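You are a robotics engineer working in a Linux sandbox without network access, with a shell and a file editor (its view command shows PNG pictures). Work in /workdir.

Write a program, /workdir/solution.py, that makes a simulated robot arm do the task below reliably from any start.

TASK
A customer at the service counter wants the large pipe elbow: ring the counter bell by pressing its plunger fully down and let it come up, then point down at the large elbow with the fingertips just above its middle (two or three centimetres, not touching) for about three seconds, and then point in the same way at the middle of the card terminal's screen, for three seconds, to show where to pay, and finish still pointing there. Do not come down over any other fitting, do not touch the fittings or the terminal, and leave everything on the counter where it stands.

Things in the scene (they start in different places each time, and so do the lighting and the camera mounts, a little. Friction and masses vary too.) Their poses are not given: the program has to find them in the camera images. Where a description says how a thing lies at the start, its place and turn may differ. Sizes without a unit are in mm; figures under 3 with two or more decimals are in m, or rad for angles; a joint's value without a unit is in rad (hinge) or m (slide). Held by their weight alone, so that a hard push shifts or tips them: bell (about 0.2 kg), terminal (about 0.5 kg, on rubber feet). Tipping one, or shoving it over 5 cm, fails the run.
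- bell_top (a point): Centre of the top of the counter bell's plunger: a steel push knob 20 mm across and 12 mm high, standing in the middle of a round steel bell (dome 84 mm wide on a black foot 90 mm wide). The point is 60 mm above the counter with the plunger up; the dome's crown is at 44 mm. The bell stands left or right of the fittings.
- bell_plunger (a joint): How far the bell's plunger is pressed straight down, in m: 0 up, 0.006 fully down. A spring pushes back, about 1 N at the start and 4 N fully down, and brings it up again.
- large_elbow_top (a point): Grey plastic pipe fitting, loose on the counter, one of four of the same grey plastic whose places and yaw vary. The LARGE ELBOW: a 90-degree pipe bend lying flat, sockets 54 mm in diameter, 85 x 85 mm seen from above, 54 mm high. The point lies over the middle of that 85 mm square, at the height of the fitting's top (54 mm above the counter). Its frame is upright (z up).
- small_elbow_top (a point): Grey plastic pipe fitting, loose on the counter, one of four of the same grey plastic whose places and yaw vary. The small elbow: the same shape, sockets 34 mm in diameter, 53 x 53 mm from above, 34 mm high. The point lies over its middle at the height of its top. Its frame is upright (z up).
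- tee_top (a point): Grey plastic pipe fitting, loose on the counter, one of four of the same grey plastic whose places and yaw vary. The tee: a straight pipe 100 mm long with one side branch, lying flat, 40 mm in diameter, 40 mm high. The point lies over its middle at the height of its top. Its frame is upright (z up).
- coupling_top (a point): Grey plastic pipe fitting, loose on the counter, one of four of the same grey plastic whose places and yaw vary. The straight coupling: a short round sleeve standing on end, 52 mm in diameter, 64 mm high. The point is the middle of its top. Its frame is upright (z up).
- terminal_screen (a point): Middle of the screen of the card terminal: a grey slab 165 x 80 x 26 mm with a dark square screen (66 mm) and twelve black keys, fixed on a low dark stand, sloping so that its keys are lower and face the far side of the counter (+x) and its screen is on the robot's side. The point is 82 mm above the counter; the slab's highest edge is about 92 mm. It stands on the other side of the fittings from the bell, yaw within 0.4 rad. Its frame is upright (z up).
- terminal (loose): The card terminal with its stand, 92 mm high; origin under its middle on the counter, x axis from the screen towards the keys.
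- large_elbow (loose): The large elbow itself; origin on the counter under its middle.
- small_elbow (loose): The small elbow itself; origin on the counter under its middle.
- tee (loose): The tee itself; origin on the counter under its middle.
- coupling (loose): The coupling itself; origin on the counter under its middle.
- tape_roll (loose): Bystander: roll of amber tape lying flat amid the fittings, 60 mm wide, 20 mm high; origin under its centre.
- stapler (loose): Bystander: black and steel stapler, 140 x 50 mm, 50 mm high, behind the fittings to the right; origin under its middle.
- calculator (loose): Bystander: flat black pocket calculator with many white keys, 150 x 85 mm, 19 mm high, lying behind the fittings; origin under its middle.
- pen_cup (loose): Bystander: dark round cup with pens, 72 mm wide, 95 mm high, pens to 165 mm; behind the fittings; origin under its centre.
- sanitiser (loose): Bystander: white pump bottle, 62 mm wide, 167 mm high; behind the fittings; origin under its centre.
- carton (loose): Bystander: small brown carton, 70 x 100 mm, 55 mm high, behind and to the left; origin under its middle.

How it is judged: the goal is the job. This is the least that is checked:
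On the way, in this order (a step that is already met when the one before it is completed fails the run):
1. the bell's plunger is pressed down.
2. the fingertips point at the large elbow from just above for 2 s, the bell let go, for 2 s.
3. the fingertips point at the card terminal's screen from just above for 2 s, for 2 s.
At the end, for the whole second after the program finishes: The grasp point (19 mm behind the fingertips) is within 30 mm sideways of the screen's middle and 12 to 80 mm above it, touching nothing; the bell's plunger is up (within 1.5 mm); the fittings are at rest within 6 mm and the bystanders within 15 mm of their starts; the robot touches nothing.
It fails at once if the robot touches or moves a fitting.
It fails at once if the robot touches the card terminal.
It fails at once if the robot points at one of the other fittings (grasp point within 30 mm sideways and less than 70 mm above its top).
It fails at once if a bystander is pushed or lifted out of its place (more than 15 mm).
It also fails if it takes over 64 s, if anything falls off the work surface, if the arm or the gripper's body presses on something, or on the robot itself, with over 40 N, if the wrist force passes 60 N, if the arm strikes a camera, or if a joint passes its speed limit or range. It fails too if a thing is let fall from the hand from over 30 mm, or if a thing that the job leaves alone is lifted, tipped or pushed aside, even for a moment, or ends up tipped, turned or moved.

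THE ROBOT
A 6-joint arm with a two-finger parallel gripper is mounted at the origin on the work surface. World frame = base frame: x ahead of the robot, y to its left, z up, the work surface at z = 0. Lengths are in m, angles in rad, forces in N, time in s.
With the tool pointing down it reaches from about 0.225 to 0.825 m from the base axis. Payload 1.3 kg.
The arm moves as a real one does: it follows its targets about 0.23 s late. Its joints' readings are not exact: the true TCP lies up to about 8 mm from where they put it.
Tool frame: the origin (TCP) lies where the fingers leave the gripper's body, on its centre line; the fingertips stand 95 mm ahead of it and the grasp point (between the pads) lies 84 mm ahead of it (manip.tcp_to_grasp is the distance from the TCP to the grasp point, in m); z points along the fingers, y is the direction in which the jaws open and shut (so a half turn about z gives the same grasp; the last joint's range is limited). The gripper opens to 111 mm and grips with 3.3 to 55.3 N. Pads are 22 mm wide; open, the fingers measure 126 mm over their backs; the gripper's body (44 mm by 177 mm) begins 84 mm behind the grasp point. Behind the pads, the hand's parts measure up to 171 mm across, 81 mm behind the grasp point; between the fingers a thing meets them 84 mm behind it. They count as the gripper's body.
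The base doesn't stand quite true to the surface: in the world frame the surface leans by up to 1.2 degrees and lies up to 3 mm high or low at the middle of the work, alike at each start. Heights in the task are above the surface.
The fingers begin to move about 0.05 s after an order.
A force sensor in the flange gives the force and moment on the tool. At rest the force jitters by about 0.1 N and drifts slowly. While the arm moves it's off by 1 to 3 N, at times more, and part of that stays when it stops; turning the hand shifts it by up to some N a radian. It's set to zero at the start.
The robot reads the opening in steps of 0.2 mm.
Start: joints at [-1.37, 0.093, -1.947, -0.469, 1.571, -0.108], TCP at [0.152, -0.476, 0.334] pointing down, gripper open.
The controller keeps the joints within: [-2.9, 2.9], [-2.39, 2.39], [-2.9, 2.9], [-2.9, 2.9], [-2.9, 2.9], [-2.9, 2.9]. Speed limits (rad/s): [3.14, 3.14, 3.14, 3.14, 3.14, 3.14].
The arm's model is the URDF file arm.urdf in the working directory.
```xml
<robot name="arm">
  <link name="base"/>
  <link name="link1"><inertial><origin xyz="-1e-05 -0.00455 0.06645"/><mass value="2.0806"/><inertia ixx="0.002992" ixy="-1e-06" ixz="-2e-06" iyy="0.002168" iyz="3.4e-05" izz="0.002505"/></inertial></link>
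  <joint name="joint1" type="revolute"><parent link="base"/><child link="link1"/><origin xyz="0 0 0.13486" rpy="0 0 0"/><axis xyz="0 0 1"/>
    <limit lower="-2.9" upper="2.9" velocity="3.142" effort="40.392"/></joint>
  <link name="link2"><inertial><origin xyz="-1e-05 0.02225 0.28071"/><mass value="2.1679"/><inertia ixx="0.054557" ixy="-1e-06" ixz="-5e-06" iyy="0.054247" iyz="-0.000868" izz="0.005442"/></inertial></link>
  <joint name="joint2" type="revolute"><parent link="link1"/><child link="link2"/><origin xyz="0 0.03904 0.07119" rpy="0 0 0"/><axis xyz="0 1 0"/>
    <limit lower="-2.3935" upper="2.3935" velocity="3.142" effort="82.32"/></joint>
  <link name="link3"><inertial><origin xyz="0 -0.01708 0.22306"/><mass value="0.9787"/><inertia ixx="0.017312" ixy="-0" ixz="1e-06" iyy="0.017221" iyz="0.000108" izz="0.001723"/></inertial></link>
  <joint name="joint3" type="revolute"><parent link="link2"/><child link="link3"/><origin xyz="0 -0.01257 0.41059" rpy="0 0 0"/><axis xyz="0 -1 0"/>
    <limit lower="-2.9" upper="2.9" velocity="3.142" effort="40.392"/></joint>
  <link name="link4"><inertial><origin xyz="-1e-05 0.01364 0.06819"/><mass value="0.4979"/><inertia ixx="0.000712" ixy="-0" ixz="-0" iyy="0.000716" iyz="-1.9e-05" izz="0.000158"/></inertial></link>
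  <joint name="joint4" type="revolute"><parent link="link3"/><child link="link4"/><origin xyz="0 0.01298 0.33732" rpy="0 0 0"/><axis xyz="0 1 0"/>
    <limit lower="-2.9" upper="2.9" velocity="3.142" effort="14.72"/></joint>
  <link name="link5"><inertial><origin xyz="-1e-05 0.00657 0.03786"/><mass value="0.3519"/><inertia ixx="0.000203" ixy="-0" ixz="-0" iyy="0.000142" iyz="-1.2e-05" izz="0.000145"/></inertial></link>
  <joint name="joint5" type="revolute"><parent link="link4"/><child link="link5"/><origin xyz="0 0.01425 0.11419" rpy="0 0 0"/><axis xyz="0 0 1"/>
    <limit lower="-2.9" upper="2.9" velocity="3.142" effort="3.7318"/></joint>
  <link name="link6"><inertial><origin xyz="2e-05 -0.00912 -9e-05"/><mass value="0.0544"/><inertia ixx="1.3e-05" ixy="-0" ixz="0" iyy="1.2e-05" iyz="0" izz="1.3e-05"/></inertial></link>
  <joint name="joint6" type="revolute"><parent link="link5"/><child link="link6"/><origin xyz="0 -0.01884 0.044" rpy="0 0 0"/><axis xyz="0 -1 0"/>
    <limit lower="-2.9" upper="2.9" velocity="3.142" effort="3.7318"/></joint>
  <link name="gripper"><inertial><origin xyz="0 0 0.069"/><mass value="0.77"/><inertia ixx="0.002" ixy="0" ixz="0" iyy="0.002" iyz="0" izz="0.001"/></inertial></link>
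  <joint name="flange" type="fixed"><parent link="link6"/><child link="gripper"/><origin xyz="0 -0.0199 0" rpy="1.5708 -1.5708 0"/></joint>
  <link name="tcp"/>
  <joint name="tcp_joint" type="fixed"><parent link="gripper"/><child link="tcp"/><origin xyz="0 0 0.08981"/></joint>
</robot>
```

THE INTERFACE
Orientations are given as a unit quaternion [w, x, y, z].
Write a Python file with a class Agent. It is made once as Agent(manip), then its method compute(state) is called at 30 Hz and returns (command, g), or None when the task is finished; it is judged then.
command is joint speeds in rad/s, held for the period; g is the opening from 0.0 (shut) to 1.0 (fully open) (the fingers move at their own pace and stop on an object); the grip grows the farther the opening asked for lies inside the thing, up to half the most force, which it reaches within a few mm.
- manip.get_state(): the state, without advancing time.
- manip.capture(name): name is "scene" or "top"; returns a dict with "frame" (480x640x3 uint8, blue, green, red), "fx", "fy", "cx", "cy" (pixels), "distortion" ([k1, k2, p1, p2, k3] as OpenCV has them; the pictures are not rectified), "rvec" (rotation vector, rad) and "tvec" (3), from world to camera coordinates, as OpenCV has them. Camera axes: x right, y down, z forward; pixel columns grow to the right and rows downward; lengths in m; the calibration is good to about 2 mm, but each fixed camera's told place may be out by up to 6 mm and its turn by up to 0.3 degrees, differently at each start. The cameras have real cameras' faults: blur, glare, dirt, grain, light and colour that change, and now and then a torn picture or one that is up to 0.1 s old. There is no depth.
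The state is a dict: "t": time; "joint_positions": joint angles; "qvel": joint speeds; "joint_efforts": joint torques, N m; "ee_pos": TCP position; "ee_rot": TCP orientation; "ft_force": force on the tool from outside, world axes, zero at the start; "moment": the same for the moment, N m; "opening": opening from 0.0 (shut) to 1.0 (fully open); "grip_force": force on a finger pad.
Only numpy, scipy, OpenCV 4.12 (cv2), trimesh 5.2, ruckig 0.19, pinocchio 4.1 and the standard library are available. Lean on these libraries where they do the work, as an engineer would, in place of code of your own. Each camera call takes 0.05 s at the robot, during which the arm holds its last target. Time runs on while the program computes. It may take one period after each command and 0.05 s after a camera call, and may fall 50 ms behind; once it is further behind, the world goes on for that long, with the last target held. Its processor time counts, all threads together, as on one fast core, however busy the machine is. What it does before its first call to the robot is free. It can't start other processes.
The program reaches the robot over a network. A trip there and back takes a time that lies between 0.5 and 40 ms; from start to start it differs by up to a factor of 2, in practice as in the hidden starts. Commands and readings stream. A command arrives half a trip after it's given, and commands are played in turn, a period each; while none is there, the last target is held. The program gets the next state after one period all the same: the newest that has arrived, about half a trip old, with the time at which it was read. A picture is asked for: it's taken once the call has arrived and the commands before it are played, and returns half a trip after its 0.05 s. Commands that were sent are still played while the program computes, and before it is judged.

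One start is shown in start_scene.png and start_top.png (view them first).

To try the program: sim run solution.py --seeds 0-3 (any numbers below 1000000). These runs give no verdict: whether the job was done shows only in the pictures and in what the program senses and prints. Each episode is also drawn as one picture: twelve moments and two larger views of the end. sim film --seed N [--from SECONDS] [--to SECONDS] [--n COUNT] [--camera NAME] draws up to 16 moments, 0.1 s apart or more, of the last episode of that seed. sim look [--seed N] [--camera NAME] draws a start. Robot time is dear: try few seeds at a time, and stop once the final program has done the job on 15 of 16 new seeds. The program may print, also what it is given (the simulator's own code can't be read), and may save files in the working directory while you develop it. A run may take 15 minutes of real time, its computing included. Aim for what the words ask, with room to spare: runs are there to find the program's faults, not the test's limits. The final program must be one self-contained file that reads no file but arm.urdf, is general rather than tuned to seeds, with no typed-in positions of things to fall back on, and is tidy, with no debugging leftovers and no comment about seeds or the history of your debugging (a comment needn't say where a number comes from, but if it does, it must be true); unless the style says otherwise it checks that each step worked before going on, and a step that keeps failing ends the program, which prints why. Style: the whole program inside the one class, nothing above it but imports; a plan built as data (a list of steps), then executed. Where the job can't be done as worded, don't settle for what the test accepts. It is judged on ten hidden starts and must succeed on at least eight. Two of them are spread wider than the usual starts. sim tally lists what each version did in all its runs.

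View /workdir/start_scene.png

View /workdir/start_top.png

```bash
cd /workdir; ls -la; cat arm.urdf | head -50; sim --help; nproc; python -V
```

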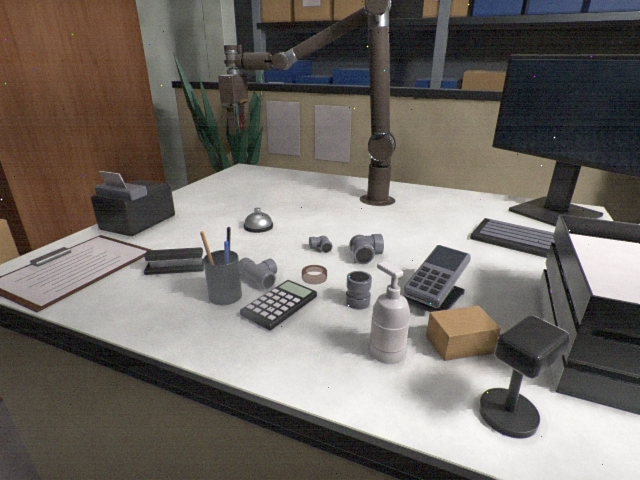

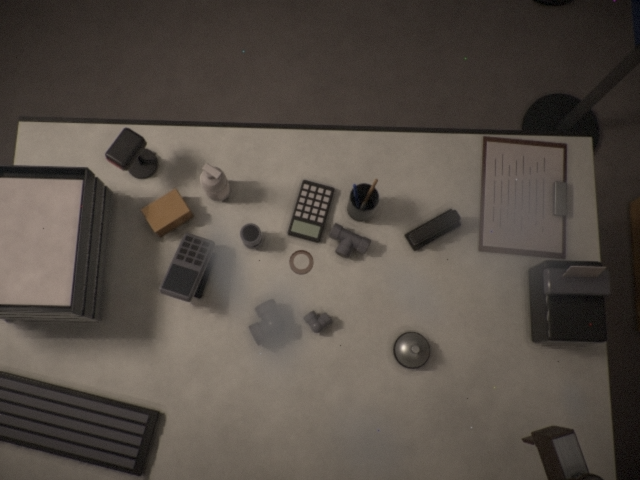

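```text
total 872
drwxr-xr-x  3 agent agent   4096 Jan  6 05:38 .
drwxr-xr-x 23 root  root    4096 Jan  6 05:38 ..
-rw-r--r--  1 agent agent   3042 Jan  1  1970 arm.urdf
drwxr-xr-x  2 agent agent   4096 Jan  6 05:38 pics
-rw-r--r--  1 agent agent 507578 Jan  1  1970 start_scene.png
-rw-r--r--  1 agent agent 365114 Jan  1  1970 start_top.png
<robot name="arm">
  <link name="base"/>
  <link name="link1"><inertial><origin xyz="-1e-05 -0.00455 0.06645"/><mass value="2.0806"/><inertia ixx="0.002992" ixy="-1e-06" ixz="-2e-06" iyy="0.002168" iyz="3.4e-05" izz="0.002505"/></inertial></link>
  <joint name="joint1" type="revolute"><parent link="base"/><child link="link1"/><origin xyz="0 0 0.13486" rpy="0 0 0"/><axis xyz="0 0 1"/>
    <limit lower="-2.9" upper="2.9" velocity="3.142" effort="40.392"/></joint>
  <link name="link2"><inertial><origin xyz="-1e-05 0.02225 0.28071"/><mass value="2.1679"/><inertia ixx="0.054557" ixy="-1e-06" ixz="-5e-06" iyy="0.054247" iyz="-0.000868" izz="0.005442"/></inertial></link>
  <joint name="joint2" type="revolute"><parent link="link1"/><child link="link2"/><origin xyz="0 0.03904 0.07119" rpy="0 0 0"/><axis xyz="0 1 0"/>
    <limit lower="-2.3935" upper="2.3935" velocity="3.142" effort="82.32"/></joint>
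  <link name="link3"><inertial><origin xyz="0 -0.01708 0.22306"/><mass value="0.9787"/><inertia ixx="0.017312" ixy="-0" ixz="1e-06" iyy="0.017221" iyz="0.000108" izz="0.001723"/></inertial></link>
  <joint name="joint3" type="revolute"><parent link="link2"/><child link="link3"/><origin xyz="0 -0.01257 0.41059" rpy="0 0 0"/><axis xyz="0 -1 0"/>
    <limit lower="-2.9" upper="2.9" velocity="3.142" effort="40.392"/></joint>
  <link name="link4"><inertial><origin xyz="-1e-05 0.01364 0.06819"/><mass value="0.4979"/><inertia ixx="0.000712" ixy="-0" ixz="-0" iyy="0.000716" iyz="-1.9e-05" izz="0.000158"/></inertial></link>
  <joint name="joint4" type="revolute"><parent link="link3"/><child link="link4"/><origin xyz="0 0.01298 0.33732" rpy="0 0 0"/><axis xyz="0 1 0"/>
    <limit lower="-2.9" upper="2.9" velocity="3.142" effort="14.72"/></joint>
  <link name="link5"><inertial><origin xyz="-1e-05 0.00657 0.03786"/><mass value="0.3519"/><inertia ixx="0.000203" ixy="-0" ixz="-0" iyy="0.000142" iyz="-1.2e-05" izz="0.000145"/></inertial></link>
  <joint name="joint5" type="revolute"><parent link="link4"/><child link="link5"/><origin xyz="0 0.01425 0.11419" rpy="0 0 0"/><axis xyz="0 0 1"/>
    <limit lower="-2.9" upper="2.9" velocity="3.142" effort="3.7318"/></joint>
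  <link name="link6"><inertial><origin xyz="2e-05 -0.00912 -9e-05"/><mass value="0.0544"/><inertia ixx="1.3e-05" ixy="-0" ixz="0" iyy="1.2e-05" iyz="0" izz="1.3e-05"/></inertial></link>
  <joint name="joint6" type="revolute"><parent link="link5"/><child link="link6"/><origin xyz="0 -0.01884 0.044" rpy="0 0 0"/><axis xyz="0 -1 0"/>
    <limit lower="-2.9" upper="2.9" velocity="3.142" effort="3.7318"/></joint>
  <link name="gripper"><inertial><origin xyz="0 0 0.069"/><mass value="0.77"/><inertia ixx="0.002" ixy="0" ixz="0" iyy="0.002" iyz="0" izz="0.001"/></inertial></link>
  <joint name="flange" type="fixed"><parent link="link6"/><child link="gripper"/><origin xyz="0 -0.0199 0" rpy="1.5708 -1.5708 0"/></joint>
  <link name="tcp"/>
  <joint name="tcp_joint" type="fixed"><parent link="gripper"/><child link="tcp"/><origin xyz="0 0 0.08981"/></joint>
</robot>usage: sim [-h] {run,look,film,tally} ...

positional arguments:
  {run,look,film,tally}

options:
  -h, --help            show this help message and exit
4
Python 3.13.15
```

```bash
cd /workdir; sim run --help; sim look --help; sim film --help; sim tally; ls pics; python -c "import matplotlib" ; pip list 2>/dev/null
```

```text
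usage: sim run [-h] [--seeds SEEDS] [--film] program

positional arguments:
  program

options:
  -h, --help     show this help message and exit
  --seeds SEEDS
  --film
usage: sim look [-h] [--seed SEED] [--camera CAMERA]

options:
  -h, --help       show this help message and exit
  --seed SEED
  --camera CAMERA
usage: sim film [-h] [--seed SEED] [--from START] [--to STOP] [--n N]
                [--camera CAMERA]

options:
  -h, --help       show this help message and exit
  --seed SEED
  --from START
  --to STOP
  --n N
  --camera CAMERA
no runs yet
Traceback (most recent call last):
  File "<string>", line 1, in <module>
    import matplotlib
ModuleNotFoundError: No module named 'matplotlib'
```

```bash
cd /workdir; time sim look --seed 1; sim look --seed 1 --camera top; ls -la pics .
```

```text
picture: /workdir/pics/look_1.png
picture: /workdir/pics/look_2.png
.:
total 872
drwxr-xr-x  3 agent agent   4096 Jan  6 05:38 .
drwxr-xr-x 23 root  root    4096 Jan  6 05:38 ..
-rw-r--r--  1 agent agent   3042 Jan  1  1970 arm.urdf
drwxr-xr-x  2 agent agent   4096 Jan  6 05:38 pics
-rw-r--r--  1 agent agent 507578 Jan  1  1970 start_scene.png
-rw-r--r--  1 agent agent 365114 Jan  1  1970 start_top.png

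pics:
total 728
drwxr-xr-x 2 agent agent   4096 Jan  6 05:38 .
drwxr-xr-x 3 agent agent   4096 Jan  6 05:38 ..
-rw-r--r-- 1 agent agent 376422 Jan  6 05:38 look_1.png
-rw-r--r-- 1 agent agent 358062 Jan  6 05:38 look_2.png

real	0m3.042s
user	0m0.022s
sys	0m0.009s
```

View /workdir/pics/look_1.png

View /workdir/pics/look_2.png

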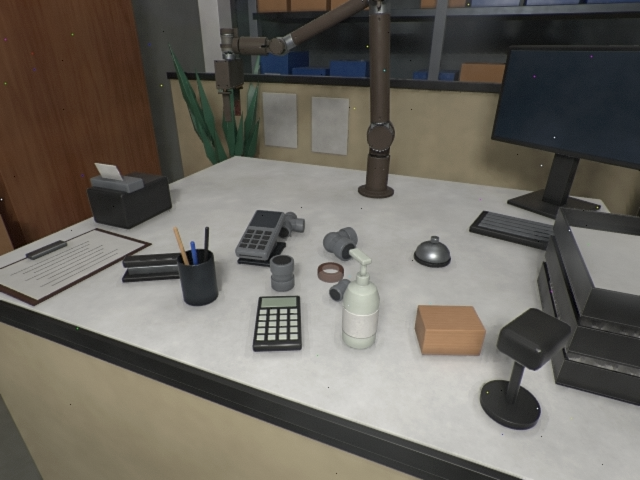

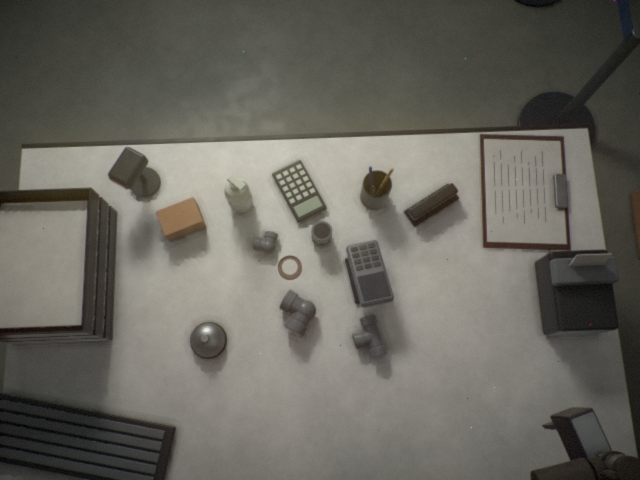

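```bash
cd /workdir; mkdir -p data dev; cat > dev/grab.py <<'E'
import numpy as np, pickle, time, os
class Agent:
    def __init__(s, manip): s.m=manip
    def compute(s, st):
        d={'state':st,'scene':[],'top':[]}
        for i in range(5):
            for c in ('scene','top'): d[c].append(s.m.capture(c))
        n=len(os.listdir('/workdir/data'))
        pickle.dump(d,open('/workdir/data/g_%d.pkl'%time.time_ns(),'wb'))
        print(s.m.tcp_to_grasp, [a for a in dir(s.m) if a[0]!='_'], st, s.m.get_state()['t'])
        for c in ('scene','top'): print({k:v for k,v in d[c][0].items() if k!='frame'})
        return None
E
time sim run dev/grab.py --seeds 0-1; ls data pics
```

```text
seed 0: ran (1.81 s)
  peaks (forces smoothed over 0.04 s; joint_speed as a share of its limit): {'wrist_N': 0.02, 'joint_speed': 0.0}
  printed:
    0.0838 ['MotionError', 'capture', 'get_state', 'tcp_to_grasp'] {'t': 0.0, 'joint_positions': array([-1.36535232,  0.09280449, -1.94759303, -0.45935751,  1.57433561,
           -0.10766046]), 'qvel': array([ 0.00014216, -0.00083305,  0.00130592, -0.00085307, -0.00282248,
           -0.00011995]), 'joint_efforts': array([-7.40164826e-02, -1.61988954e+01,  1.21528507e+01, -1.66897320e+00,
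           -7.89027039e-03,  1.08249474e-02]), 'ee_pos': array([ 0.15414383, -0.4742471 ,  0.33206261]), 'ee_rot': array([-0.0047513 ,  0.80868968, -0.58821054, -0.00260568]), 'ft_force': array([0., 0., 0.]), 'moment': array([-7.33245054e-05, -1.03169922e-03,  6.24085585e-04]), 'grip_force': 0.0, 'opening': 0.9992800575953925} 0.5083
    {'fx': 393.54, 'fy': 393.06, 'cx': 316.42, 'cy': 242.01, 'distortion': array([-0.05248,  0.06424,  0.00052,  0.00041, -0.0226 ]), 'rvec': array([ 1.23970881,  1.9439421 , -1.13305299]), 'tvec': array([ 0.23913956, -0.1877611 ,  1.41782365])}
    {'fx': 591.8666666666666, 'fy': 591.8666666666666, 'cx': 314.0333333333333, 'cy': 263.09999999999997, 'distortion': array([0.0107, 0.    , 0.    , 0.    , 0.    ]), 'rvec': array([ 2.07442807, -2.12381408,  0.21858708]), 'tvec': array([-0.00425494,  0.59276004,  1.33379185])}
seed 1: ran (1.82 s)
  peaks (forces smoothed over 0.04 s; joint_speed as a share of its limit): {'wrist_N': 0.02, 'joint_speed': 0.0}
  printed:
    0.0838 ['MotionError', 'capture', 'get_state', 'tcp_to_grasp'] {'t': 0.0, 'joint_positions': array([-1.3653239 ,  0.09283053, -1.94763266, -0.4593858 ,  1.57434364,
           -0.10758528]), 'qvel': array([-8.42575205e-04, -1.38884833e-04,  1.51594749e-03, -3.19678460e-04,
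           -8.22799740e-05,  1.12255930e-03]), 'joint_efforts': array([ -0.06815527, -16.2343381 ,  12.16622801,  -1.66495927,
             0.02197717,   0.02518332]), 'ee_pos': array([ 0.15415745, -0.47423835,  0.332036  ]), 'ee_rot': array([-0.0047667 ,  0.80867581, -0.58822943, -0.00261708]), 'ft_force': array([0., 0., 0.]), 'moment': array([0.01195798, 0.00797153, 0.0045059 ]), 'grip_force': 0.0, 'opening': 0.9992800575953925} 0.5167
    {'fx': 393.54, 'fy': 393.06, 'cx': 316.42, 'cy': 242.01, 'distortion': array([-0.05248,  0.06424,  0.00052,  0.00041, -0.0226 ]), 'rvec': array([ 1.25543993,  1.8936833 , -1.13592668]), 'tvec': array([ 0.21213078, -0.18710942,  1.40679537])}
    {'fx': 591.8666666666666, 'fy': 591.8666666666666, 'cx': 314.0333333333333, 'cy': 263.09999999999997, 'distortion': array([0.0107, 0.    , 0.    , 0.    , 0.    ]), 'rvec': array([ 2.05242148, -2.13338527,  0.21841753]), 'tvec': array([0.02070346, 0.58817983, 1.35445646])}
2 run
data:
g_1799213953959982682.pkl
g_1799213954944411845.pkl

pics:
look_1.png
look_2.png

real	0m8.593s
user	0m0.043s
sys	0m0.004s
```

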